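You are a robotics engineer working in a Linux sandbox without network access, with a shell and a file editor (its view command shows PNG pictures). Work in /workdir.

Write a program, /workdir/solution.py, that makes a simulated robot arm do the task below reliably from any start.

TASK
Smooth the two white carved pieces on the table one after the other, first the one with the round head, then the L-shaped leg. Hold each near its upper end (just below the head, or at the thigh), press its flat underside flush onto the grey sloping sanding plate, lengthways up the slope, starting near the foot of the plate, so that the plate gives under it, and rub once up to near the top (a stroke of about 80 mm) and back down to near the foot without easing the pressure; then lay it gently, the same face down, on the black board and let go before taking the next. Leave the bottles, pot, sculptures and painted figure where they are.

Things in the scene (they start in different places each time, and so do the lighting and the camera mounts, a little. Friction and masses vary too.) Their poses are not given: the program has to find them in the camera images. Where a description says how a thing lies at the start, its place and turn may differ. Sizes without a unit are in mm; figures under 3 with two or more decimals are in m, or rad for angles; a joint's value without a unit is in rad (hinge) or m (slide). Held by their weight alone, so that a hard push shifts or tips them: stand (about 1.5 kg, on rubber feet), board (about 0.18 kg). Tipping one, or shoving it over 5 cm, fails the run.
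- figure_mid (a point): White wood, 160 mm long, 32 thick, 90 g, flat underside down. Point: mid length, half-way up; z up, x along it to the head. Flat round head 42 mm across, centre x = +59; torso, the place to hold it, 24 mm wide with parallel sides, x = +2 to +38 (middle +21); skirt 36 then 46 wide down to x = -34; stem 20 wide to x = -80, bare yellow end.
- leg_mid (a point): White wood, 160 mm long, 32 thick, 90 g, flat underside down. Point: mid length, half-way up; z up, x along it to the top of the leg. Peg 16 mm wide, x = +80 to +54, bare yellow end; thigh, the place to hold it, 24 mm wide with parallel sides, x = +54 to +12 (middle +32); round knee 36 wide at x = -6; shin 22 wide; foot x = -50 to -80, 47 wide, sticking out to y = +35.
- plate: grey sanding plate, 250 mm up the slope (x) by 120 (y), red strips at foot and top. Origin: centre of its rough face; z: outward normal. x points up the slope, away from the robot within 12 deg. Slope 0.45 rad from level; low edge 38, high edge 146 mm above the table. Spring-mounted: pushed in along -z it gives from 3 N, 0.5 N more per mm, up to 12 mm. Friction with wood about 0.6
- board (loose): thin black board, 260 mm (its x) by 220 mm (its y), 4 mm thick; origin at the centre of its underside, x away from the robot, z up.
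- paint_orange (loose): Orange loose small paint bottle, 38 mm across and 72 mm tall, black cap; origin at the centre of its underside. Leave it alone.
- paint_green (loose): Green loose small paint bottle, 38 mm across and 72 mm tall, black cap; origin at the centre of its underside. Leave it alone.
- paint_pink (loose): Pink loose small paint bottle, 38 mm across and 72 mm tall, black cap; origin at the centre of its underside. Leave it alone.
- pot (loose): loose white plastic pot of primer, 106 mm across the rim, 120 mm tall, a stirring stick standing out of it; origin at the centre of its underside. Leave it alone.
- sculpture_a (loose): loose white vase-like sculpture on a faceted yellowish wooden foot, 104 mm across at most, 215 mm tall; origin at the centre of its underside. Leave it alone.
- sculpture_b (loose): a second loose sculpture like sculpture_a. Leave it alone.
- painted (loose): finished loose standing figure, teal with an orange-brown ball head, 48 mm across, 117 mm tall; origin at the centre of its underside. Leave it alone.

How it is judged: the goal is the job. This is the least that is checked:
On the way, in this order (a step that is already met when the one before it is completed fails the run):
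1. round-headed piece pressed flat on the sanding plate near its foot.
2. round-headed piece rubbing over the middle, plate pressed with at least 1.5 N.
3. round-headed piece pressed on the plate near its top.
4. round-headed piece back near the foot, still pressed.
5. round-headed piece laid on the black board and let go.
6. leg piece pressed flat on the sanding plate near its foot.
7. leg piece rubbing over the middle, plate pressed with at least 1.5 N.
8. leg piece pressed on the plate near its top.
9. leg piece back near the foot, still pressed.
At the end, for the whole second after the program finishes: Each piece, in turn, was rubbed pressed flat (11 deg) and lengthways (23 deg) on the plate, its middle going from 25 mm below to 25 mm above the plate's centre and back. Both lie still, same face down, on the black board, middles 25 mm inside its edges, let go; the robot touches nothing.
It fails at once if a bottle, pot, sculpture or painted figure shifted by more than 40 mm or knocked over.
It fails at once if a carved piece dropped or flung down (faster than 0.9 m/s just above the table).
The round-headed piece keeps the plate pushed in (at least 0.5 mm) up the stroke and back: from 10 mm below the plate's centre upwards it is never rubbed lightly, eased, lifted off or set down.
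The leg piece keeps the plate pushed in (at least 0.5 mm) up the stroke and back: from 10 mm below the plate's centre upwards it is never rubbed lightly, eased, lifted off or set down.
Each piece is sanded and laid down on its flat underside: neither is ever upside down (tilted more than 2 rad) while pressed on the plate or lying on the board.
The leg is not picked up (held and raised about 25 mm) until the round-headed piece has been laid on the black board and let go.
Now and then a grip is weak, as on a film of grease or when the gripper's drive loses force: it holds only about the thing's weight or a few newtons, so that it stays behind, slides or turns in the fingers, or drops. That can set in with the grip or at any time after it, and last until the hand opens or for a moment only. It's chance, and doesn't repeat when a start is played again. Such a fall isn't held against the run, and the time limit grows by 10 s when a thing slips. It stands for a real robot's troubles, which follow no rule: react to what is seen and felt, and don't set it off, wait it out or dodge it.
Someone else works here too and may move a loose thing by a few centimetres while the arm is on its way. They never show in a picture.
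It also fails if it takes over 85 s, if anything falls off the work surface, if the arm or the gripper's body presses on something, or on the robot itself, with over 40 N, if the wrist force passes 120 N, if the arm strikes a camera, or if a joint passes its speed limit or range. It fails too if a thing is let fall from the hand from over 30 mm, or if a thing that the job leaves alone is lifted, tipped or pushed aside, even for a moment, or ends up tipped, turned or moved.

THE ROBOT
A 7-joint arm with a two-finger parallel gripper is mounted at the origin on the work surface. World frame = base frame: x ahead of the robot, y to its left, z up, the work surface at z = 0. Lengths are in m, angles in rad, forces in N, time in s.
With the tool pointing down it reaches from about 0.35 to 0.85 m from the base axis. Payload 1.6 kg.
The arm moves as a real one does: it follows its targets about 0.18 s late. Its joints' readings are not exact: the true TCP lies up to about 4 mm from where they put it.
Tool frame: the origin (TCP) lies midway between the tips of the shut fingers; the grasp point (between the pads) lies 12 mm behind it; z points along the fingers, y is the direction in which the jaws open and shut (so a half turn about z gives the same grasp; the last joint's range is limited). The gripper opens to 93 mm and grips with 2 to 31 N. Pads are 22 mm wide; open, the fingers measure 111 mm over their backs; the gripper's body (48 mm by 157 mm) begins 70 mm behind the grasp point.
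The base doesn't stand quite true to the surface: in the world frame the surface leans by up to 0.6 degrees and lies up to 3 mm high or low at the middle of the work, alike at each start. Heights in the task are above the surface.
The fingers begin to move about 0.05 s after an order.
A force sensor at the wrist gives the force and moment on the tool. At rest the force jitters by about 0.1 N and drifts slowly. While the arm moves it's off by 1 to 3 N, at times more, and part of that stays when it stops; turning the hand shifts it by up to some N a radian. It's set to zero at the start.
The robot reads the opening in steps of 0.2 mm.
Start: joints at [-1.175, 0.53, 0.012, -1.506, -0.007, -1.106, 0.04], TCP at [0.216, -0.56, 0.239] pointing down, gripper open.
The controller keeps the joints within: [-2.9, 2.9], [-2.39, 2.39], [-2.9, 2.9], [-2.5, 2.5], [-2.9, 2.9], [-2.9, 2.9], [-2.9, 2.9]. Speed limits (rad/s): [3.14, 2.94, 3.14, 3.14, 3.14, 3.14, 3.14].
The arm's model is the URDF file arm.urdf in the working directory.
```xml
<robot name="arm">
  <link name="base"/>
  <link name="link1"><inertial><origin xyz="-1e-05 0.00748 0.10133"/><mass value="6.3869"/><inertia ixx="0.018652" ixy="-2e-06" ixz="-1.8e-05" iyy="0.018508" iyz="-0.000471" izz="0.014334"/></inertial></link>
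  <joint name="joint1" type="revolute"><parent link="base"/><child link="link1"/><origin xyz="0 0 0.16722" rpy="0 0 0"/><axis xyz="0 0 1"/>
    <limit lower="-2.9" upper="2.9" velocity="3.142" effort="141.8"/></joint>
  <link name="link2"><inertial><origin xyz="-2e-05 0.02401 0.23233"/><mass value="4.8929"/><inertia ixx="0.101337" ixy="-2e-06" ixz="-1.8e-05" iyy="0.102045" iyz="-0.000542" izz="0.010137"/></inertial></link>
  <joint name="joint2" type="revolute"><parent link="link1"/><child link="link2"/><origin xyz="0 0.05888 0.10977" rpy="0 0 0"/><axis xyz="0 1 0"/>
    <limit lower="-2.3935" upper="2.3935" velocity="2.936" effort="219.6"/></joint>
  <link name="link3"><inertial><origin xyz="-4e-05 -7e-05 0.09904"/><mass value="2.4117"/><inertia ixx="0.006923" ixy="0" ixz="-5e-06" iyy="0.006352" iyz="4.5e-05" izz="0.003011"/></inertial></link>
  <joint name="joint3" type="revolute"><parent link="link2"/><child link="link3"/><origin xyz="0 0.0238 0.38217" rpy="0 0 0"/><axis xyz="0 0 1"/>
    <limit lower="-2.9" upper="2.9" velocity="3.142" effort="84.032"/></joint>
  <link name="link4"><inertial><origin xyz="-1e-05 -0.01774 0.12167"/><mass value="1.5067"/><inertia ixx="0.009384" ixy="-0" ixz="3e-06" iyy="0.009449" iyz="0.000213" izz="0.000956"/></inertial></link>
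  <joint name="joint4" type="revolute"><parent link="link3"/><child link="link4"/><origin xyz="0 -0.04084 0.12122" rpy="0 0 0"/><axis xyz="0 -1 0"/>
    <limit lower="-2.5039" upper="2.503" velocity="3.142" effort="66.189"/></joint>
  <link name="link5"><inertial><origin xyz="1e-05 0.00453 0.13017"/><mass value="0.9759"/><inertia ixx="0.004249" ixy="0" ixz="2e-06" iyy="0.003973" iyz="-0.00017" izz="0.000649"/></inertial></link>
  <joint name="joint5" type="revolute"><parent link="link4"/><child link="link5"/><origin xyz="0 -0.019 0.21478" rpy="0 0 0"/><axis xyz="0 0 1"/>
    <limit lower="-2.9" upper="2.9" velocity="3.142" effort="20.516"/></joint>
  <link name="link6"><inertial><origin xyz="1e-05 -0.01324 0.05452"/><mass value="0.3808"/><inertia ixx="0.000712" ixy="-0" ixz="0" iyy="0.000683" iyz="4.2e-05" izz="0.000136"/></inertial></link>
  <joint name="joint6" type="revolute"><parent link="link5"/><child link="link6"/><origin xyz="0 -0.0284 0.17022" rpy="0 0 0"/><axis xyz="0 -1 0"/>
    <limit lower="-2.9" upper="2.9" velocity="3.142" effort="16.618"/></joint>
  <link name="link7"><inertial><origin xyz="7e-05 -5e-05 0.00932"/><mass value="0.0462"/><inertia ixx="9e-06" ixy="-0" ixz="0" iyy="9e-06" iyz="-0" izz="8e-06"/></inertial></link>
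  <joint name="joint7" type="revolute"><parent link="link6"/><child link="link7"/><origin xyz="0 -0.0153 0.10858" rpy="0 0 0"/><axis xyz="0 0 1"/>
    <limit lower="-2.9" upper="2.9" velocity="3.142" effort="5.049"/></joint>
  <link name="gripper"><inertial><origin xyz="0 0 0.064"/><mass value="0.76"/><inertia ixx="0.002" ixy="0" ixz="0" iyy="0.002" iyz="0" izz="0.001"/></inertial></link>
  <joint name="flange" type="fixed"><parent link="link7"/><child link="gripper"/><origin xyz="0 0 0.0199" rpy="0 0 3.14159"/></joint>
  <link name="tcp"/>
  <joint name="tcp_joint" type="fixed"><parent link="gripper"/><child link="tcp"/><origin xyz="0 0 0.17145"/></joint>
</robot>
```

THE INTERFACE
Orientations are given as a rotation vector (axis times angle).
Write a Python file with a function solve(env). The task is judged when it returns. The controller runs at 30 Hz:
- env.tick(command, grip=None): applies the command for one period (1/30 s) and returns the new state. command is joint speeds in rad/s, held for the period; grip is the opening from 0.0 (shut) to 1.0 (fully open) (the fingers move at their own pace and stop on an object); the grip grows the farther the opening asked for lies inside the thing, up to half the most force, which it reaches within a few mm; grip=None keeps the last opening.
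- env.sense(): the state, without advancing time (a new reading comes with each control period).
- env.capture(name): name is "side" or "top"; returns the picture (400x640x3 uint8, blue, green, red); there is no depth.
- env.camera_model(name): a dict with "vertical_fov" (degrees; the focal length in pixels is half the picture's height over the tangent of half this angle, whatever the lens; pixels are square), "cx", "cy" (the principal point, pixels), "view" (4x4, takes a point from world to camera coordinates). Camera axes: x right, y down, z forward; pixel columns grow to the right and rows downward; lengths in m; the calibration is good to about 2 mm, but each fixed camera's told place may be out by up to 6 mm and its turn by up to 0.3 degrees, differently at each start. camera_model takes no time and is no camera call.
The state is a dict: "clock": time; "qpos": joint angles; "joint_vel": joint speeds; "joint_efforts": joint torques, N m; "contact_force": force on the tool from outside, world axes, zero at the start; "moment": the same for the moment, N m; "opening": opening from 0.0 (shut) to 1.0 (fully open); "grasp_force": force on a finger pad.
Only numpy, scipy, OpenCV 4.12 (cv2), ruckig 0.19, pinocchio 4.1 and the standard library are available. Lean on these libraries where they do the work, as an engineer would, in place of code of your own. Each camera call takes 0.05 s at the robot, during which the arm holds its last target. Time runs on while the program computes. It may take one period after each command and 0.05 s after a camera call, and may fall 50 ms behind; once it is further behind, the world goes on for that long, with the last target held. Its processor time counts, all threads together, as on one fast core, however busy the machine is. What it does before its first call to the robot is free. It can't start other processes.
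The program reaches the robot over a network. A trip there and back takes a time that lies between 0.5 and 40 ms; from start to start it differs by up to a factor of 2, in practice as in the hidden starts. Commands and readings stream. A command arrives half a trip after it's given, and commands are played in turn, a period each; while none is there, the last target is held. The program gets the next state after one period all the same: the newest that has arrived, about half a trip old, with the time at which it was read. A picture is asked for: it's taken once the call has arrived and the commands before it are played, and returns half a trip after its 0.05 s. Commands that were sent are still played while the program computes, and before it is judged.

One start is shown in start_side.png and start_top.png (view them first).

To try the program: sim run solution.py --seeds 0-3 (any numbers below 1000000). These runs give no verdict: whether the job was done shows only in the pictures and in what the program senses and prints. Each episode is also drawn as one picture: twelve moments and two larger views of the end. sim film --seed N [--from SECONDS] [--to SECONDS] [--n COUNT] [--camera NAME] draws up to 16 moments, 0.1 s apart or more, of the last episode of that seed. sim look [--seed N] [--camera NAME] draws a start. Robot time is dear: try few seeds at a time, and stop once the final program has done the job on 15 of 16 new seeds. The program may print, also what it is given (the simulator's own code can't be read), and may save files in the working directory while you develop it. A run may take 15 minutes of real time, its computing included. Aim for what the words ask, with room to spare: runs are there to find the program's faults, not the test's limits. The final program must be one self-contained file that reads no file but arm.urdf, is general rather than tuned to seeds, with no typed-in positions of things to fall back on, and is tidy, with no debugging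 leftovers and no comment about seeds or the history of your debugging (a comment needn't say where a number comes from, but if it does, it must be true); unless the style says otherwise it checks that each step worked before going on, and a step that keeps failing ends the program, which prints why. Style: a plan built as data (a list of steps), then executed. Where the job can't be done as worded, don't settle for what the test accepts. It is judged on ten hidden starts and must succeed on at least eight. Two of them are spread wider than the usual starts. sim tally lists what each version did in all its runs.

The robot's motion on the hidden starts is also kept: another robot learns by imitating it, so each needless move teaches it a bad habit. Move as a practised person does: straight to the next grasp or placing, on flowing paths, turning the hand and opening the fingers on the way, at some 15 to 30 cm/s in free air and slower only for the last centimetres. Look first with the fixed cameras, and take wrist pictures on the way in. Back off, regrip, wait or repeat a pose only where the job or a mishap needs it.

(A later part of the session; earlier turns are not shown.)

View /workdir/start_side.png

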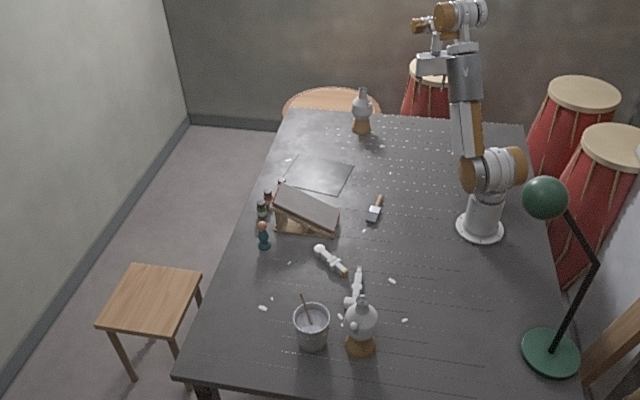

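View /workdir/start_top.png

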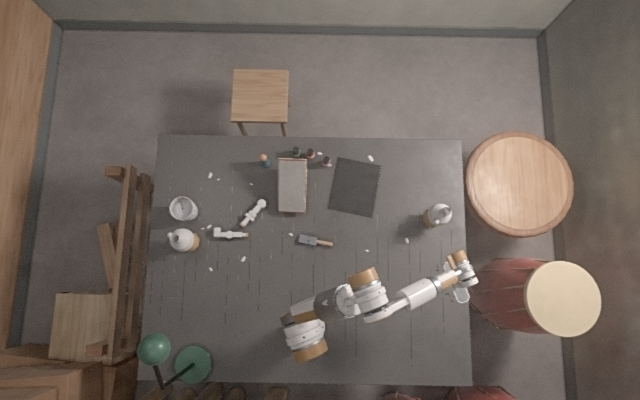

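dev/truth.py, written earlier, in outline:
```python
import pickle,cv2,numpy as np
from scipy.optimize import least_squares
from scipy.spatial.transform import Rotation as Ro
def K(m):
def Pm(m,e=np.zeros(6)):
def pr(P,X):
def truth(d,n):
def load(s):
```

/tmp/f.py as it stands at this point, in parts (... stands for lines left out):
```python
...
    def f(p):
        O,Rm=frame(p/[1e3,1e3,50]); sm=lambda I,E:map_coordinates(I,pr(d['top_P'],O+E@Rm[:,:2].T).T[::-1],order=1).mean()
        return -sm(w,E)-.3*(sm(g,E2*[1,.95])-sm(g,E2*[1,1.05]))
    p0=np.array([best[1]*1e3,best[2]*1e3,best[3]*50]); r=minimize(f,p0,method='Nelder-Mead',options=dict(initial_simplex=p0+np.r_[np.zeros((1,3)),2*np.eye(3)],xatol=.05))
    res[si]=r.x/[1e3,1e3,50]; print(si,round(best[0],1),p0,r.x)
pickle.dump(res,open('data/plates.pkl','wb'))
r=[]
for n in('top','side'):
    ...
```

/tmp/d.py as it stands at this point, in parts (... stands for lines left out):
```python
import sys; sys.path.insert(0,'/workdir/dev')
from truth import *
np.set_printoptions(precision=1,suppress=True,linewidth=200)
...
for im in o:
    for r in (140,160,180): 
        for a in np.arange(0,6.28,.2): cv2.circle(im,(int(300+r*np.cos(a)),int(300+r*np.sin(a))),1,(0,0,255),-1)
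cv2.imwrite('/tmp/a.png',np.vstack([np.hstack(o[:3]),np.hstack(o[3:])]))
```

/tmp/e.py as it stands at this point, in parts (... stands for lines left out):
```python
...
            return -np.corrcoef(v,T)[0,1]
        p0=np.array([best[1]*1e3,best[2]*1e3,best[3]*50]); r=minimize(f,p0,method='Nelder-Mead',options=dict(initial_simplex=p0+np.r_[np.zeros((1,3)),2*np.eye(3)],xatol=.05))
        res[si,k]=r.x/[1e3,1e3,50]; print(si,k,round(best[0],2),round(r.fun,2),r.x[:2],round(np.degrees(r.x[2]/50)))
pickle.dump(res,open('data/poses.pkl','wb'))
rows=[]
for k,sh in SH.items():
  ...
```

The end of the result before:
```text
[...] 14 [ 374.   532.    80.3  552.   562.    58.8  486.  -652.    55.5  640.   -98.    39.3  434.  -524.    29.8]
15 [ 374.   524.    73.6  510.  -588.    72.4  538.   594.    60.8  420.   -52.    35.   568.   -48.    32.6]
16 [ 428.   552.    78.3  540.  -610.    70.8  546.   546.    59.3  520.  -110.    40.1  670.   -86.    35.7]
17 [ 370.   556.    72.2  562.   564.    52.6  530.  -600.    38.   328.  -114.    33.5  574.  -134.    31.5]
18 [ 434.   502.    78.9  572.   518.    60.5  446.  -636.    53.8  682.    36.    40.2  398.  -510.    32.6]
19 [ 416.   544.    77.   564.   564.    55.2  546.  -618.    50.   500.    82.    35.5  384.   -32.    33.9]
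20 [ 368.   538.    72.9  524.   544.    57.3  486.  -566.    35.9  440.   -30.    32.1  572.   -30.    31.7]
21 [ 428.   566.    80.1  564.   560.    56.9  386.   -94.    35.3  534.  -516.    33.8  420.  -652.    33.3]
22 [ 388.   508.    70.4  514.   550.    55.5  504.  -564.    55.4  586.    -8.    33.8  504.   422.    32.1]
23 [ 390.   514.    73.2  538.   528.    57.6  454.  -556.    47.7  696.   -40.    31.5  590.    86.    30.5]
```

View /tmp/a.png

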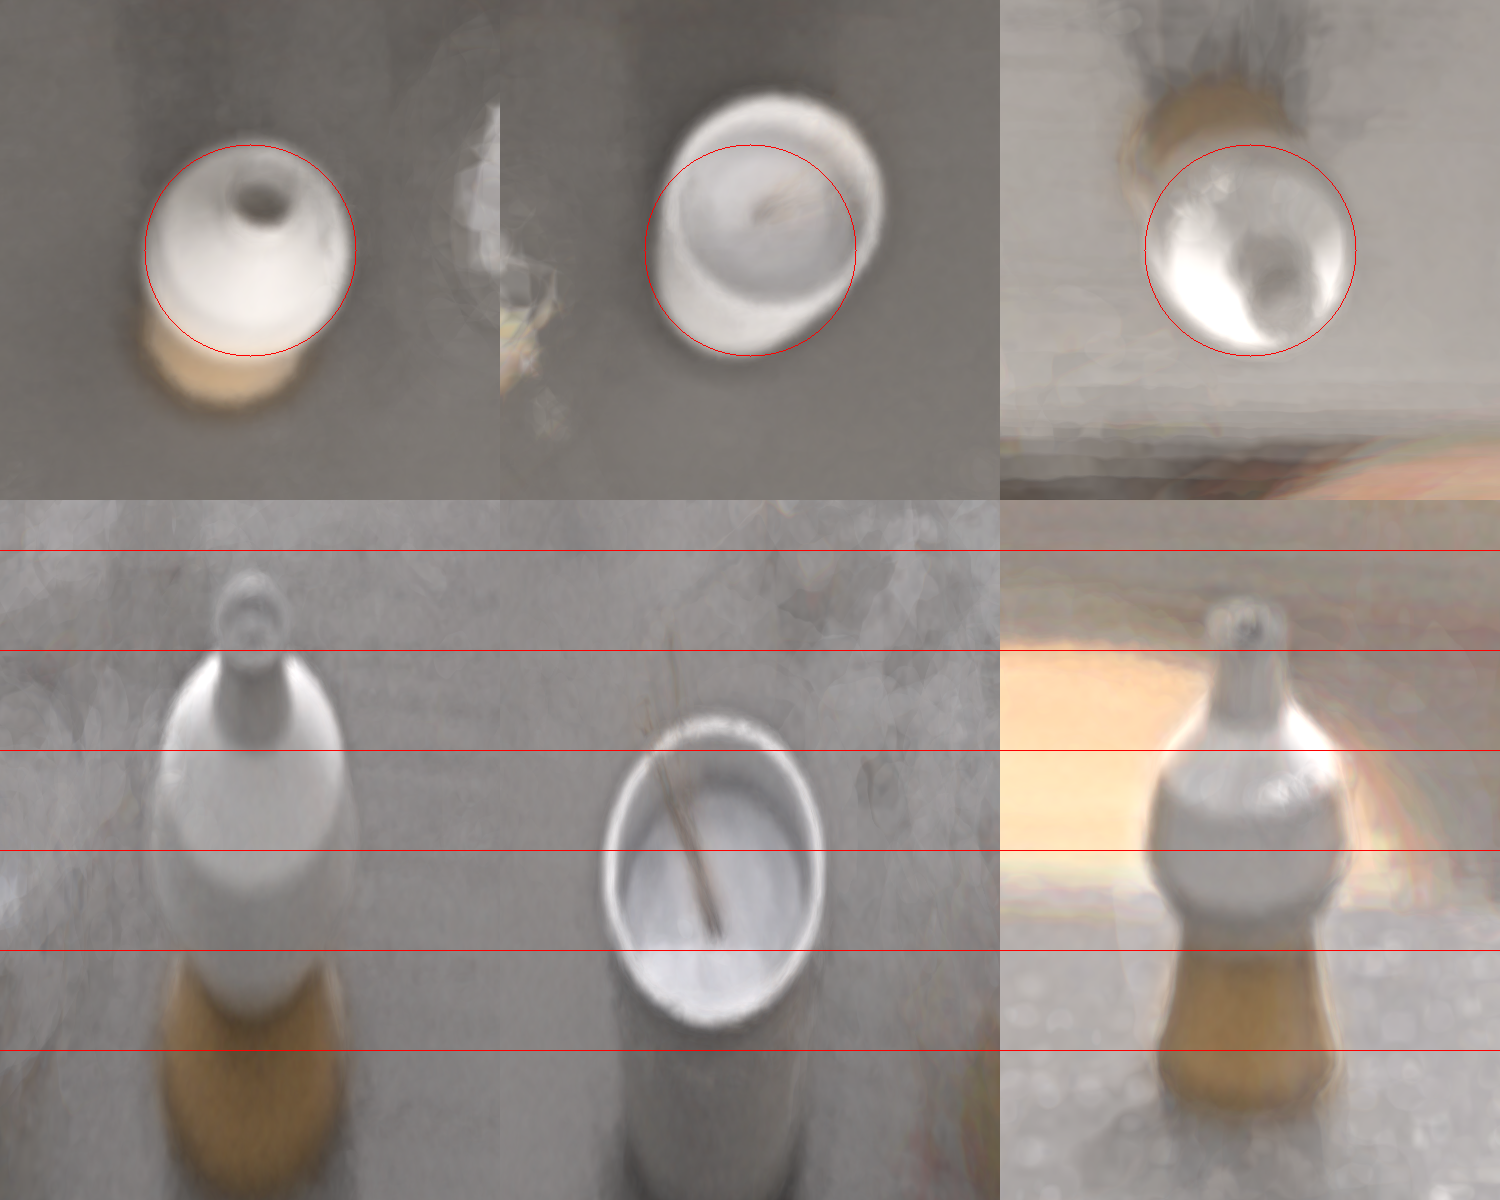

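```bash
cd /workdir; cat > dev/p1_vision.py <<'E'
"""Sand two carved pieces on the sloping plate and lay them on the black board.

The job is the list of steps in PLAN, at the end of this file. Lengths are in m, angles in rad.
"""
from dataclasses import dataclass, field

import cv2
import numpy as np
import pinocchio as pin
import ruckig
from scipy.interpolate import BSpline
from scipy.ndimage import map_coordinates
from scipy.optimize import least_squares, minimize

cv2.setNumThreads(1)

MM = 1e-3
DT = 1 / 30
UP = np.array([0.0, 0.0, 1.0])

# ---------------------------------------------------------------- shapes

THICKNESS = 32 * MM
SLOPE = 0.45
PLATE_HEIGHT = 92 * MM
PLATE_HALF = np.array([125, 60]) * MM
BOARD_HALF = np.array([130, 110]) * MM
BOARD_TOP = 4 * MM
BASE_RIM_RADIUS, BASE_RIM_HEIGHT = 88 * MM, 10 * MM  # the robot's foot, measured in pictures

# Round things, as (height, radius) from the table upwards.
PROFILES = {name: np.array(rings) * MM for name, rings in {
    "pot": [(0, 42), (120, 54)],
    "sculpture": [(0, 46), (55, 35), (110, 52), (145, 42), (168, 20), (215, 20)],
    "painted": [(0, 24), (117, 22)],
    "bottle": [(0, 20), (72, 20)],
}.items()}


@dataclass(frozen=True)
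class Shape:
    """A piece's outline in mm: boxes (x0, x1, y0, y1), discs (x, radius) and where to hold it."""
    boxes: tuple
    discs: tuple
    hold: float

    def distance(self, x, y):
        """Signed distance to the outline, negative inside."""
        x, y = x / MM, y / MM
        parts = [np.maximum(np.maximum(x0 - x, x - x1), np.maximum(y0 - y, y - y1))
                 for x0, x1, y0, y1 in self.boxes]
        parts += [np.hypot(x - cx, y) - radius for cx, radius in self.discs]
        return np.min(parts, axis=0) * MM


SHAPES = {
    "figure": Shape(((2, 45, -12, 12), (-20, 2, -18, 18), (-34, -18, -23, 23), (-80, -30, -10, 10)),
                    ((59, 21),), 22),
    "leg": Shape(((50, 80, -8, 8), (0, 54, -12, 12), (-55, -10, -11, 11), (-80, -50, -12, 35)),
                 ((-6, 18),), 32),
}


def rotation(yaw, pitch=0.0):
    """A turn by yaw about the vertical whose x axis is then raised by pitch."""
    return pin.rpy.rpyToMatrix(0.0, -float(pitch), float(yaw))


def wrap(angle):
    return (angle + np.pi) % (2 * np.pi) - np.pi


def to_world(pose, points):
    """Points given in the frame of a pose (x, y, z, yaw, pitch), in world coordinates."""
    return pose[:3] + np.asarray(points) @ rotation(*pose[3:]).T


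def to_local(pose, points):
    return (points - pose[:3]) @ rotation(*pose[3:])


def grid(xs, ys):
    return np.stack(np.meshgrid(xs, ys), axis=-1)


def at_height(xy, z):
    xy = np.asarray(xy, float)
    return np.concatenate([xy, np.full(xy.shape[:-1] + (1,), z)], axis=-1)


def directions(angles):
    return np.stack([np.cos(angles), np.sin(angles)], axis=-1)


def box_distance(points, half):
    return np.max(np.abs(points) - half, axis=-1)


class Failure(Exception):
    """A step did not work."""


# ---------------------------------------------------------------- cameras

class Camera:
    def __init__(self, model):
        self.focal = 200 / np.tan(np.radians(model["vertical_fov"]) / 2)
        self.lens = np.array([[self.focal, 0, model["cx"]], [0, self.focal, model["cy"]], [0, 0, 1]])
        self.told = np.array(model["view"])
        self.correct(np.zeros(6))

    def correct(self, error):
        """Shift and turn the camera from its told pose."""
        view = pin.SE3(pin.exp3(error[3:]), error[:3]).homogeneous @ self.told
        self.matrix = self.lens @ view[:3]
        self.centre = -view[:3, :3].T @ view[:3, 3]

    def project(self, points):
        rays = points @ self.matrix[:, :3].T + self.matrix[:, 3]
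        return rays[..., :2] / rays[..., 2:]

    def locate(self, pixels, z):
        """The points at height z that are seen at the pixels."""
        rays = at_height(pixels, 1.0) @ np.linalg.inv(self.matrix[:, :3]).T
        return self.centre + rays * (z - self.centre[2]) / rays[..., 2:]

    def sample(self, image, points):
        return map_coordinates(image, self.project(points).T[::-1], order=1, mode="nearest")


@dataclass(frozen=True)
class Window:
    """A rectangle in the xy plane of a pose, onto which pictures are resampled."""
    pose: np.ndarray
    half: tuple
    step: float

    @property
    def cells(self):
        return np.round(np.array(self.half) / self.step).astype(int)

    def resample(self, camera, image):
        plane = np.zeros((4, 3))
        plane[:3, :2] = rotation(*self.pose[3:])[:, :2] * self.step
        plane[:, 2] = [*self.point((0, 0)), 1]
        return cv2.warpPerspective(image, camera.matrix @ plane, tuple(2 * self.cells + 1),
                                   flags=cv2.INTER_LINEAR | cv2.WARP_INVERSE_MAP)

    def point(self, cell):
        return to_world(self.pose, at_height((np.array(cell) - self.cells) * self.step, 0.0))


def work_area(z, step):
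    """The part of the table in front of the robot and within its reach."""
    return Window(np.array([0.54, 0, z, 0, 0]), (0.35, 0.71), step)


def kernel_cells(reach, step, yaw=0.0):
    """Coordinates of the cells of a square filter kernel, in a frame turned by yaw."""
    axis = np.arange(-round(reach / step), round(reach / step) + 1) * step
    return grid(axis, axis) @ rotation(yaw)[:2, :2]


def contrast_kernel(bright, dark):
    return (bright / bright.sum() - dark / dark.sum()).astype(np.float32)


def polish(score, start, steps):
    """Climb to the nearest maximum of score; steps are the parameters' natural units."""
    size = len(steps)
    best = minimize(lambda u: -score(start + u * steps), np.zeros(size), method="Nelder-Mead",
                    options=dict(initial_simplex=np.eye(size + 1, size), xatol=0.08, fatol=np.inf))
    return start + best.x * steps, -best.fun


def polish_pose(score, pose):
    """Refine x, y and yaw of a pose."""
    def full(free):
        return np.array([free[0], free[1], pose[2], free[2], pose[4]])
    free, value = polish(lambda free: score(full(free)), pose[[0, 1, 3]], np.array([3 * MM, 3 * MM, 0.04]))
    return full(free), value


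def edge_score(camera, image, points, normals):
    """How much brighter the picture is just inside an outline than just outside, from -1 to 1."""
    inner, outer = np.split(camera.sample(image, np.vstack([points - 3 * MM * normals,
                                                            points + 3 * MM * normals])), 2)
    step = inner - outer
    return step / (np.abs(step) + 15)


def grey(picture):
    return cv2.cvtColor(picture, cv2.COLOR_BGR2GRAY).astype(np.float32)


def find_base_rim(camera, picture):
    """The pixel at the centre of the robot's round foot."""
    image = cv2.GaussianBlur(grey(picture), (0, 0), 0.6)
    normals = at_height(directions(np.arctan2(*camera.centre[1::-1]) + np.linspace(-1.9, 1.9, 70)), 0.0)
    rim = BASE_RIM_RADIUS * normals + BASE_RIM_HEIGHT * UP

    def score(xy):
        return edge_score(camera, image, rim + at_height(xy, 0.0), normals).mean()
    guesses = grid(np.arange(-16, 17, 4), np.arange(-24, 25, 4)).reshape(-1, 2) * MM
    xy, value = polish(score, max(guesses, key=score), np.full(2, 2 * MM))
    if value < 0.3:
        raise Failure("the robot's foot is not seen in the side picture")
    return camera.project(at_height(xy, BASE_RIM_HEIGHT))


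def find_specks(camera, picture):
    """Pixels of small bright spots lying alone on the table."""
    image = grey(picture)
    spots = cv2.GaussianBlur(image, (0, 0), 1.2) - cv2.GaussianBlur(image, (0, 0), 4)
    peaks = np.argwhere((spots > 10) & (spots == cv2.dilate(spots, np.ones((9, 9)))))[:, ::-1]
    area = work_area(0.0, 1.0)
    peaks = peaks[box_distance(to_local(area.pose, camera.locate(peaks, 0.0))[:, :2], area.half) < 0]
    ring, offsets, found = directions(np.arange(20) * np.pi / 10) * 7, grid(range(-4, 5), range(-4, 5)), []
    for peak in peaks:
        around = map_coordinates(spots, (peak + ring).T[::-1], order=0)
        patch = cv2.getRectSubPix(spots, (9, 9), tuple(map(float, peak)))
        if np.ptp(around) < 0.6 * patch[4, 4]:
            weight = np.maximum(patch - 0.3 * patch[4, 4], 0)[..., None]
            found.append(peak + (weight * offsets).sum((0, 1)) / weight.sum())
    return np.array(found).reshape(-1, 2)


def calibrate(top, side, top_picture, side_picture):
    """Correct both cameras: the robot's foot must lie at the origin, and specks on the table
    must lie at the same places in both views."""
    rim = find_base_rim(side, side_picture)
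    in_top, in_side = find_specks(top, top_picture), find_specks(side, side_picture)
    gaps = top.locate(in_top, 0.0)[:, None] - side.locate(in_side, 0.0)
    pairs = np.argwhere(np.linalg.norm(gaps, axis=-1) < 40 * MM)
    gaps = gaps[pairs[:, 0], pairs[:, 1]]
    agree = np.linalg.norm(gaps[:, None] - gaps, axis=-1) < 8 * MM
    pairs = pairs[agree[agree.sum(1).argmax()]] if len(pairs) else pairs
    spread = np.tile([3 * MM] * 3 + [0.0022] * 3, 2)

    def residuals(errors):
        top.correct(errors[:6] * spread[:6])
        side.correct(errors[6:] * spread[6:])
        gap = top.locate(in_top[pairs[:, 0]], MM) - side.locate(in_side[pairs[:, 1]], MM)
        gap = gap[:, :2].ravel() / MM
        foot = side.locate(rim, BASE_RIM_HEIGHT)[:2] / (0.7 * MM)
        return np.r_[errors, foot, gap / (1 + (gap / 4) ** 2) ** 0.25]
    residuals(least_squares(residuals, np.zeros(12), method="lm", xtol=1e-3, ftol=1e-3).x)


# ---------------------------------------------------------------- finding things

def rectangle_outline(half, z=0.0, count=24):
    """Points along a rectangle's sides, and their outward normals."""
    along = np.linspace(-0.9, 0.9, count)[:, None]
    sides = [(np.array(n), np.array(n[::-1])) for n in ((1, 0), (-1, 0), (0, 1), (0, -1))]
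    points = np.vstack([(normal + along * tangent) * half for normal, tangent in sides])
    return at_height(points, z), at_height(np.repeat([normal for normal, _ in sides], count, 0), 0.0)


def best_match(window, score_map, yaws):
    """The best cell over all yaws of score_map(yaw), as a pose in the window's plane."""
    peaks = [(*cv2.minMaxLoc(score_map(yaw))[1::2], yaw) for yaw in yaws]
    _, cell, yaw = max(peaks, key=lambda peak: peak[0])
    return np.array([*window.point(cell), window.pose[3] + yaw, window.pose[4]])


def find_plate(camera, picture, clear):
    """The plate's pose, from its red and wooden border and the edges of its grey face."""
    window = work_area(PLATE_HEIGHT, 6 * MM)
    colour = picture.astype(np.float32)
    warmth = window.resample(camera, np.clip(colour[..., 2] - colour[..., 1], -5, 20) * clear)
    light = window.resample(camera, np.minimum(colour[..., 1], 170))

    def score_map(yaw):
        distance = box_distance(kernel_cells(0.16, window.step, yaw), PLATE_HALF)
        inside, outside = abs(distance + 14 * MM) < 6 * MM, abs(distance - 13 * MM) < 5 * MM
        border = cv2.filter2D(warmth, -1, contrast_kernel(abs(distance) < 4 * MM, inside | outside))
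        return np.minimum(border, 0.4 * cv2.filter2D(light, -1, contrast_kernel(inside, outside))) + border
    pose = best_match(window, score_map, np.radians(np.arange(-18, 19, 4)))
    pose[4] = SLOPE
    points, normals = rectangle_outline(np.array([120, 62]) * MM)

    def score(pose, blur):
        return edge_score(camera, blur, to_world(pose, points), normals @ rotation(*pose[3:]).T).mean()
    pose[:3] -= 4 * MM * rotation(pose[3])[:, 0]
    for sigma in (1.2, 0.5):
        blur = cv2.GaussianBlur(colour[..., 1], (0, 0), sigma)
        pose, value = polish_pose(lambda pose: score(pose, blur), pose)
    return pose, value


def find_board(camera, picture, clear, near=None):
    """The board's pose (on its upper face), anywhere or near a known pose, and the fit's quality."""
    image = np.minimum(grey(picture), 150)
    if near is None:
        window, yaws = work_area(BOARD_TOP, 8 * MM), np.radians(np.arange(-40, 41, 5))
    else:
        window, yaws = Window(near, (0.24, 0.22), 8 * MM), np.radians(np.arange(-20, 21, 5))
    flat = cv2.GaussianBlur(window.resample(camera, image), (0, 0), 0.7)
    slopes = [cv2.Sobel(flat, -1, 1, 0) / 8, cv2.Sobel(flat, -1, 0, 1) / 8]
    weight = window.resample(camera, clear) / (np.hypot(*slopes) + 2)

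    def score_map(yaw):
        distance = box_distance(kernel_cells(0.18, window.step, yaw), BOARD_HALF).astype(np.float32)
        edge = np.exp(-(distance / window.step) ** 2)
        return sum(cv2.filter2D(slope * weight, -1, edge * outward, borderType=cv2.BORDER_CONSTANT)
                   for slope, outward in zip(slopes, np.gradient(distance)[::-1]))
    pose = best_match(window, score_map, yaws)
    points, normals = rectangle_outline(BOARD_HALF)
    seen = camera.sample(clear, to_world(pose, points)) > 0.5
    if seen.mean() < 0.4:
        return pose, 0.0
    blur = cv2.GaussianBlur(image, (0, 0), 0.8)
    return polish_pose(lambda pose: -edge_score(camera, blur, to_world(pose, points[seen]),
                                                normals[seen] @ rotation(pose[3]).T).mean(), pose)


def silhouette(camera, profile, xy):
    """Outline of a round thing as a camera above sees it: points and outward normals."""
    normals = directions(np.arange(40) * np.pi / 20)
    scale = camera.centre[2] / (camera.centre[2] - profile[:, 0])
    reach = scale[:, None] * (normals @ (xy - camera.centre[:2]) + profile[:, 1:])
    height, radius = profile[reach.argmax(0)].T
    return np.c_[xy + radius[:, None] * normals, height], at_height(normals, 0.0)


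def find_vessels(camera, picture, clear):
    """The pot and the sculptures, as (kind, xy)."""
    colour = cv2.GaussianBlur(picture, (0, 0), 0.6).astype(np.float32)
    white, yellow = colour[..., 0].copy(), np.clip(colour[..., 2] - colour[..., 0] - 12, 0, 25) / 25 * clear
    window = work_area(0.115, 4 * MM)
    flat = window.resample(camera, white)
    slopes = [cv2.Sobel(flat, -1, 1, 0) / 8, cv2.Sobel(flat, -1, 0, 1) / 8]
    weight = window.resample(camera, clear) / (np.hypot(*slopes) + 4)
    cells = kernel_cells(0.064, window.step)
    radius = np.linalg.norm(cells, axis=-1) + 1e-9
    ring = np.exp(-((radius - 51 * MM) / (4 * MM)) ** 2)
    rounds = -sum(cv2.filter2D(slope * weight, -1, ring / ring.sum() * cells[..., axis] / radius)
                  for axis, slope in enumerate(slopes))
    fan = np.linspace(-0.7, 0.7, 9)

    def foot(xy):
        towards = np.arctan2(*(camera.centre[:2] - xy)[::-1])
        return camera.sample(yellow, at_height(xy + 36 * MM * directions(towards + fan), 0.01)).mean()

    def score(kind, xy):
        rings = PROFILES[kind] if kind == "pot" else PROFILES[kind][2:3]
        edge = edge_score(camera, white, *silhouette(camera, rings, xy)).mean()
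        return edge if kind == "pot" else edge + 0.5 * (foot(xy) - 0.5)
    found = []
    for _ in range(8):
        cell = cv2.minMaxLoc(rounds)[3]
        cv2.circle(rounds, cell, 18, -1, -1)
        xy = window.point(cell)[:2]
        outward = (xy - camera.centre[:2]) / np.linalg.norm(xy - camera.centre[:2])
        for kind in ("pot", "sculpture"):
            start = max((xy + outward * shift * MM for shift in range(0, 36, 7)), key=lambda xy: score(kind, xy))
            fitted, value = polish(lambda xy: score(kind, xy), start, np.full(2, 5 * MM))
            found.append((value, kind, fitted))
    return found


class PieceFinder:
    """Matches a piece's white outline against the darker ground around it."""
    STEP = 5 * MM
    FACE = 8 * MM  # seen from above, the lit sides put the outline this far over the middle

    def __init__(self, shape):
        self.shape = shape
        cells = grid(np.arange(-90, 91, 2.5), np.arange(-45, 46, 2.5)).reshape(-1, 2) * MM
        distance = shape.distance(*cells.T)
        near = distance < 9 * MM
        self.points = at_height(cells[near], self.FACE)
        self.brightness = 1 / (1 + np.exp(distance[near] / (1.5 * MM)))
        self.kernels = {}
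        for degrees in range(0, 360, 6):
            distance = shape.distance(*np.moveaxis(kernel_cells(0.1, self.STEP, np.radians(degrees)), -1, 0))
            self.kernels[degrees] = contrast_kernel(distance < 0, abs(distance - 8 * MM) < 5 * MM)

    def search(self, camera, picture, clear, window, turn=180):
        """The best pose in a window, turned by at most turn degrees against it, and its quality."""
        image = picture[..., 2].astype(np.float32)
        flat, seen = window.resample(camera, image), window.resample(camera, clear)
        ground = cv2.medianBlur(flat.astype(np.uint8), 41)
        white = np.clip((flat - ground - 10) / 45, 0, 1) * seen + 0.3 * (1 - seen)
        pose = best_match(window, lambda yaw: cv2.filter2D(white, -1, self.kernels[round(np.degrees(yaw)) % 360]),
                          np.radians(np.arange(-turn, turn + 1, 6)))
        pose[:3] -= rotation(*pose[3:])[:, 2] * self.FACE
        seen = camera.sample(clear, to_world(pose, self.points)) > 0.5
        if seen.mean() < 0.5:
            return pose, 0.0
        points, model = self.points[seen], self.brightness[seen] - self.brightness[seen].mean()

        def correlation(pose):
            values = camera.sample(image, to_world(pose, points))
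            return values @ model / (len(model) * model.std() * values.std() + 1e-9)
        return polish_pose(correlation, pose)


FINDERS = {name: PieceFinder(shape) for name, shape in SHAPES.items()}

# ---------------------------------------------------------------- the arm's geometry

MODEL = pin.buildModelFromUrdf("arm.urdf")
DATA = MODEL.createData()
TCP = MODEL.getFrameId("tcp")


def tool_frame(q):
    pin.framesForwardKinematics(MODEL, DATA, q)
    return DATA.oMf[TCP].copy()


def unhidden(camera, q):
    """A picture that is 1 where the arm at joint angles q does not hide the view, else 0."""
    tool = tool_frame(q)
    joints = [DATA.oMi[i].copy() for i in range(8)]

    def on(joint, *point):
        return joints[joint].act(np.array(point, float))
    rods = [(np.zeros(3), on(1, 0, 0, 0.1), 0.1), (on(2, 0, -0.08, 0), on(2, 0, 0.08, 0), 0.09),
            (on(2, 0, 0.03, 0), on(3, 0, 0, 0.1), 0.075), (on(4, 0, -0.04, 0), on(4, 0, 0.11, 0), 0.07),
            (on(4, 0, -0.02, 0), on(5, 0, 0, 0.17), 0.05), (on(6, 0, -0.02, 0), on(6, 0, 0.085, 0), 0.05),
            (on(6, 0, -0.015, 0), on(7, 0, 0, 0.02), 0.036)]
    rods += [(tool.act(np.array([0, y, -0.1])), tool.act(np.array([0, y, -0.16])), 0.032)
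             for y in (-0.055, -0.02, 0.02, 0.055)]
    rods += [(tool.act(np.array([0, y, -0.08])), tool.act(np.array([0, y, 0.0])), 0.016) for y in (-0.03, 0.03)]
    clear = np.ones((400, 640), np.float32)
    for start, end, radius in rods:
        ends = np.array([start, end])
        width = 2 * radius * camera.focal / (ends @ camera.matrix[2, :3] + camera.matrix[2, 3]).min()
        cv2.line(clear, *map(tuple, np.round(camera.project(ends)).astype(int).tolist()), 0, int(width) + 2)
    return clear
E
cat > /tmp/h.py <<'E'
import sys,time; sys.path.insert(0,'/workdir/dev')
import truth
from p1_vision import *
import pickle
np.set_printoptions(precision=1,suppress=True,linewidth=200)
poses=pickle.load(open('data/poses.pkl','rb')); plates=pickle.load(open('data/plates.pkl','rb'))
E=[];B=[];ims=[]
for s in range(24):
    d=truth.load(s); top,side=Camera(d['top_m']),Camera(d['side_m']); T=[time.process_time()]
    pic=d['top'][0]
    calibrate(top,side,pic,d['side'][0]); T.append(time.process_time())
    X=np.array([[.55,.3,.02],[.55,-.05,.09]]); e=(top.locate(truth.pr(d['top_P'],X[0]),.02)-X[0])[:2]*1e3,(top.locate(truth.pr(d['top_P'],X[1]),.09)-X[1])[:2]*1e3; E.append(np.r_[e])
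    clear=unhidden(top,d['state']['qpos'])
    pl,v=find_plate(top,pic,clear); T.append(time.process_time())
    bd,vb=find_board(top,pic,clear); T.append(time.process_time())
    ves=find_vessels(top,pic,clear); T.append(time.process_time())
    pc={k:f.search(top,pic,clear,work_area(.024,.005)) for k,f in FINDERS.items()}; T.append(time.process_time())
    print(s,np.r_[e],'pl',(pl[[0,1,3]]-plates[s])*[1e3,1e3,57],round(v,2),'bd',round(vb,2),[((p[[0,1]]-poses[s,k[:3]][:2])*1e3,round(float(np.degrees(wrap(p[3]-poses[s,k[:3]][2]))),1),round(float(v),2)) for k,(p,v) in pc.items()],np.diff(T)*1e3)
    print('     ',[(round(float(v),2),k[0],*np.round(xy*1e3).astype(int).tolist()) for v,k,xy in sorted(ves,key=lambda a:-a[0])[:7]])
    im=cv2.resize((pic*(.6+.4*clear[...,None])).astype(np.uint8),None,fx=2,fy=2,interpolation=cv2.INTER_CUBIC)
    def dr(P,c):
        for u in top.project(P): im[int(round(u[1]*2+.5))%800,int(round(u[0]*2+.5))%1280]=c
    dr(to_world(pl,rectangle_outline(PLATE_HALF)[0]),(0,255,0)); dr(to_world(bd,rectangle_outline(BOARD_HALF)[0]),(0,255,255))
    for v,k,xy in sorted(ves,key=lambda a:-a[0])[:3]: dr(silhouette(top,PROFILES[k],xy)[0],(0,0,255))
    ims.append(im[240:620,290:960])
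print(np.mean(E,0),np.std(E,0),np.abs(E).max(0))
cv2.imwrite('/tmp/a.png',np.vstack([np.hstack(ims[i:i+3]) for i in range(0,12,3)]))
E
OMP_NUM_THREADS=1 python3 /tmp/h.py
```

View /tmp/a.png

```text
0 [-0.3  1.3 -1.   2.1] pl [-2.5  3.7  0.1] 0.68 bd 0.49 [(array([1.1, 3. ]), -0.1, 0.96), (array([0.6, 2.5]), -0.1, 0.98)] [ 20.9  38.1  40.7  51.7 275.7]
      [(0.85, 's', 391, 578), (0.74, 'p', 588, 607), (0.56, 'p', 388, 573), (0.29, 'p', 411, -652), (0.29, 'p', 422, -95), (0.25, 's', 577, 586), (0.19, 'p', 597, 686)]
1 [-0.8  1.8 -1.1  2.5] pl [-1.3  4.4 -0.4] 0.71 bd 0.54 [(array([0.7, 3.1]), -0.1, 0.96), (array([0.6, 3.5]), -0.0, 0.95)] [ 22.   43.   48.1  49.  270.7]
      [(0.9, 's', 289, 450), (0.86, 's', 549, -559), (0.77, 'p', 578, 590), (0.62, 'p', 288, 447), (0.5, 'p', 546, -556), (0.34, 'p', 564, -73), (0.32, 'p', 428, -94)]
2 [ 0.1  0.5 -0.3  0.3] pl [-0.7  1.6 -0.2] 0.68 bd 0.52 [(array([1.3, 1.8]), -0.0, 0.97), (array([0.8, 1.9]), -0.0, 0.97)] [ 22.6  44.2  46.9  53.4 275.9]
      [(0.93, 's', 392, 506), (0.76, 'p', 540, 586), (0.64, 'p', 390, 502), (0.58, 's', 548, -610), (0.38, 'p', 556, -658), (0.28, 'p', 465, -1), (0.27, 'p', 810, -656)]
3 [ 0.7 -0.6  0.2 -1. ] pl [-2.  -1.2  0.1] 0.68 bd 0.52 [(array([2. , 0.7]), -0.2, 0.96), (array([2. , 0.1]), -0.1, 0.98)] [ 20.5  42.3  47.1  53.6 269.7]
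      [(0.92, 's', 405, 504), (0.77, 'p', 540, 567), (0.62, 'p', 403, 500), (0.55, 's', 508, -592), (0.32, 'p', 527, 45), (0.27, 'p', 669, 50), (0.26, 'p', 576, 300)]
4 [-1.5 -0.9 -2.3  0.1] pl [-3.3  2.  -0.1] 0.67 bd 0.51 [(array([-0.3,  0.1]), -0.2, 0.91), (array([0.1, 0.7]), -0.2, 0.96)] [ 22.7  45.9  49.7  59.8 280.2]
      [(0.88, 's', 413, 556), (0.76, 'p', 545, 545), (0.59, 'p', 413, 552), (0.45, 's', 528, -622), (0.36, 'p', 548, -654), (0.32, 'p', 477, -653), (0.29, 'p', 481, -34)]
5 [-0.7  2.  -1.6  3. ] pl [-1.8  4.  -0.2] 0.65 bd 0.55 [(array([0.6, 3.2]), -0.0, 0.97), (array([0.3, 3. ]), -0.1, 0.96)] [ 23.4  46.2  49.7  51.4 272.1]
      [(0.9, 's', 420, 561), (0.79, 's', 540, -609), (0.69, 'p', 544, 615), (0.58, 'p', 418, 557), (0.4, 'p', 538, -608), (0.35, 'p', 732, -42), (0.34, 's', 545, 617)]
6 [0.5 0.6 0.9 0.7] pl [-1.5  0.4  0.4] 0.6 bd 0.47 [(array([0.9, 2.4]), 0.0, 0.96), (array([1.8, 1.8]), 0.1, 0.97)] [ 21.7  45.8  46.7  54.9 273.1]
      [(0.87, 's', 362, 603), (0.72, 'p', 565, 586), (0.6, 'p', 361, 597), (0.55, 's', 538, -618), (0.3, 'p', 406, -42), (0.3, 'p', 547, -655), (0.26, 'p', 525, 16)]
7 [-0.6  2.8  0.3  3.2] pl [-2.  -0.1 -1. ] 0.65 bd 0.53 [(array([1. , 4.3]), 0.1, 0.97), (array([0.4, 4.3]), 0.1, 0.97)] [ 21.   42.3  46.7  53.4 262.5]
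      [(0.91, 's', 395, 565), (0.75, 'p', 519, 607), (0.62, 'p', 393, 560), (0.39, 's', 542, -564), (0.3, 'p', 396, 71), (0.23, 'p', 550, -580), (0.22, 's', 519, 606)]
8 [-0.  -1.8 -0.8 -1.3] pl [-2.1 -0.2  0.1] 0.66 bd 0.53 [(array([1.2, 0. ]), -0.1, 0.96), (array([ 0.9, -0.5]), -0.2, 0.97)] [ 19.7  40.8  47.2  51.9 275.7]
      [(0.89, 's', 415, 560), (0.76, 'p', 547, 558), (0.59, 'p', 414, 556), (0.49, 's', 544, -580), (0.3, 'p', 435, 164), (0.29, 'p', 419, -79), (0.26, 'p', 546, -70)]
9 [-0.6  1.9 -0.8  2.6] pl [-2.1  4.2 -0.7] 0.67 bd 0.54 [(array([0.9, 3.7]), -0.0, 0.97), (array([0.3, 3.2]), -0.0, 0.98)] [ 22.6  42.4  45.   56.9 276.3]
      [(0.85, 's', 405, 514), (0.77, 'p', 567, 627), (0.72, 's', 502, -623), (0.55, 'p', 403, 509), (0.41, 's', 818, 278), (0.37, 'p', 498, -654), (0.29, 'p', 666, 22)]
10 [0.2 1.2 0.1 1.8] pl [-1.   5.9  0.3] 0.6 bd 0.47 [(array([1.6, 2.5]), -0.1, 0.95), (array([1.2, 3. ]), -0.0, 0.97)] [ 22.1  42.6  47.6  57.2 263.5]
      [(0.86, 's', 376, 535), (0.74, 'p', 576, 611), (0.58, 'p', 377, 532), (0.34, 's', 551, -606), (0.27, 'p', 586, 81), (0.27, 'p', 565, 257), (0.25, 'p', 561, -661)]
11 [-0.   1.3  0.1  1.8] pl [-0.8  2.9  0.3] 0.68 bd 0.52 [(array([1.5, 2.3]), 0.1, 0.96), (array([1.3, 2.3]), 0.0, 0.96)] [ 23.7  42.1  45.2  50.  258.2]
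      [(0.94, 's', 358, 529), (0.77, 'p', 549, 547), (0.66, 's', 505, -632), (0.64, 'p', 357, 525), (0.34, 'p', 503, -656), (0.31, 'p', 376, -61), (0.28, 'p', 812, -653)]
12 [0.3 2.4 0.1 3. ] pl [-0.   0.   0.4] 0.71 bd 0.58 [(array([1.7, 3.7]), 0.0, 0.97), (array([1.6, 4.1]), -0.0, 0.94)] [ 19.2  40.2  43.   46.1 259.2]
      [(0.82, 's', 475, -632), (0.76, 'p', 552, 574), (0.65, 's', 292, 404), (0.62, 'p', 293, 407), (0.45, 'p', 472, -629), (0.33, 's', 561, 10), (0.3, 'p', 709, 23)]
13 [1.2 2.9 1.2 3.1] pl [2.  3.2 0.5] 0.68 bd 0.5 [(array([2.5, 3.5]), 0.1, 0.94), (array([2.2, 4.8]), 0.1, 0.95)] [ 20.7  39.3  45.7  53.2 267.8]
      [(0.82, 's', 361, 539), (0.78, 's', 523, -591), (0.75, 'p', 532, 581), (0.52, 'p', 361, 535), (0.4, 's', 368, -87), (0.36, 'p', 522, -588), (0.27, 'p', 497, -15)]
14 [-0.5  3.8  0.2  4.3] pl [1.1 4.8 0.1] 0.74 bd 0.55 [(array([1.1, 4.8]), 0.1, 0.96), (array([0.4, 5.3]), 0.0, 0.93)] [ 21.9  41.4  42.9  52.3 251.1]
      [(0.93, 's', 373, 537), (0.77, 'p', 562, 589), (0.72, 's', 490, -642), (0.63, 'p', 371, 533), (0.46, 'p', 507, -653), (0.33, 'p', 638, -95), (0.25, 's', 552, 567)]
15 [-0.9  2.6 -0.9  3. ] pl [-0.5  2.5  0. ] 0.68 bd 0.48 [(array([0.6, 3.6]), -0.1, 0.96), (array([0.2, 4.4]), 0.0, 0.97)] [ 18.6  41.5  44.8  51.  257.5]
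      [(0.88, 's', 374, 528), (0.84, 's', 511, -585), (0.75, 'p', 551, 618), (0.57, 'p', 373, 524), (0.43, 'p', 507, -582), (0.27, 'p', 565, -46), (0.26, 'p', 423, -47)]
16 [-0.8  0.4 -1.3  0.8] pl [-1.5  1.  -0.2] 0.73 bd 0.54 [(array([0.4, 1.4]), -0.2, 0.95), (array([0.3, 2.1]), -0.0, 0.97)] [ 21.5  40.3  45.   49.8 265.1]
      [(0.94, 's', 429, 554), (0.85, 's', 540, -610), (0.76, 'p', 560, 570), (0.61, 'p', 427, 550), (0.45, 'p', 537, -608), (0.34, 's', 522, -109), (0.31, 'p', 526, -109)]
17 [-1.1  0.1 -0.8  0.3] pl [-1.8  1.   0.1] 0.63 bd 0.43 [(array([0.2, 1. ]), 0.1, 0.97), (array([-0.3,  1.5]), 0.0, 0.97)] [ 21.9  40.3  44.6  48.3 249.5]
      [(0.84, 's', 370, 558), (0.72, 'p', 573, 588), (0.55, 'p', 370, 557), (0.4, 's', 529, -602), (0.4, 's', 329, -107), (0.28, 'p', 443, -129), (0.25, 'p', 808, -678)]
18 [0.2 4.4 0.  5.4] pl [0.9 7.  0.4] 0.74 bd 0.55 [(array([1.3, 5.6]), 0.0, 0.95), (array([1.5, 5.7]), 0.0, 0.98)] [ 20.9  37.9  41.6  47.3 254.6]
      [(0.92, 's', 435, 508), (0.74, 'p', 588, 544), (0.72, 's', 450, -628), (0.64, 'p', 433, 504), (0.44, 'p', 470, -647), (0.3, 'p', 404, -30), (0.29, 'p', 649, -101)]
19 [-0.8  2.1  0.   2.9] pl [-0.9  5.4 -0.1] 0.63 bd 0.51 [(array([1. , 3.1]), 0.2, 0.97), (array([-0.3,  3.2]), 0.1, 0.96)] [ 19.8  41.4  42.4  50.5 265.6]
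      [(0.92, 's', 416, 547), (0.74, 'p', 575, 590), (0.61, 'p', 414, 543), (0.55, 's', 546, -613), (0.33, 'p', 563, -648), (0.29, 'p', 387, -25), (0.28, 'p', 496, -74)]
20 [-0.5 -0.4 -0.6 -0.4] pl [-1.6  1.9 -0.2] 0.66 bd 0.52 [(array([0.5, 1. ]), -0.0, 0.96), (array([1.2, 0.1]), 0.0, 0.91)] [ 21.6  39.8  43.2  52.3 260.4]
      [(0.88, 's', 370, 541), (0.76, 'p', 535, 565), (0.61, 'p', 369, 537), (0.32, 'p', 676, 104), (0.28, 'p', 442, -33), (0.24, 'p', 584, -34), (0.24, 's', 489, -568)]
21 [-0.6  1.  -1.   1.2] pl [-1.8  2.3  0. ] 0.69 bd 0.46 [(array([0.9, 2.2]), -0.1, 0.95), (array([0.7, 1.5]), 0.0, 0.97)] [ 23.4  40.1  43.6  54.2 260.6]
      [(0.93, 's', 429, 569), (0.74, 'p', 574, 582), (0.61, 'p', 427, 565), (0.32, 'p', 548, -654), (0.31, 'p', 388, -94), (0.26, 'p', 514, -117), (0.22, 's', 564, 563)]
22 [-0.1  0.8 -0.3  1.2] pl [-2.9  2.  -0.7] 0.62 bd 0.53 [(array([1.6, 2.2]), 0.1, 0.97), (array([1.2, 2.4]), 0.1, 0.96)] [ 19.4  40.5  41.7  50.6 244.1]
      [(0.84, 's', 389, 510), (0.72, 'p', 528, 574), (0.67, 's', 502, -564), (0.54, 'p', 391, 508), (0.38, 'p', 498, -564), (0.33, 'p', 597, -8), (0.24, 'p', 808, -650)]
23 [-0.8  1.2 -0.9  1.9] pl [-5.4  2.6 -0.4] 0.67 bd 0.49 [(array([0.7, 2. ]), -0.0, 0.97), (array([0.3, 2.5]), 0.1, 0.97)] [ 20.8  43.   42.8  53.9 257.2]
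      [(0.85, 's', 389, 517), (0.73, 'p', 549, 549), (0.57, 'p', 390, 514), (0.49, 's', 461, -550), (0.32, 'p', 564, -26), (0.25, 'p', 707, -72), (0.21, 's', 538, 531)]
[-0.3  1.3 -0.4  1.8] [0.6 1.4 0.8 1.6] [1.5 4.4 2.3 5.4]
```

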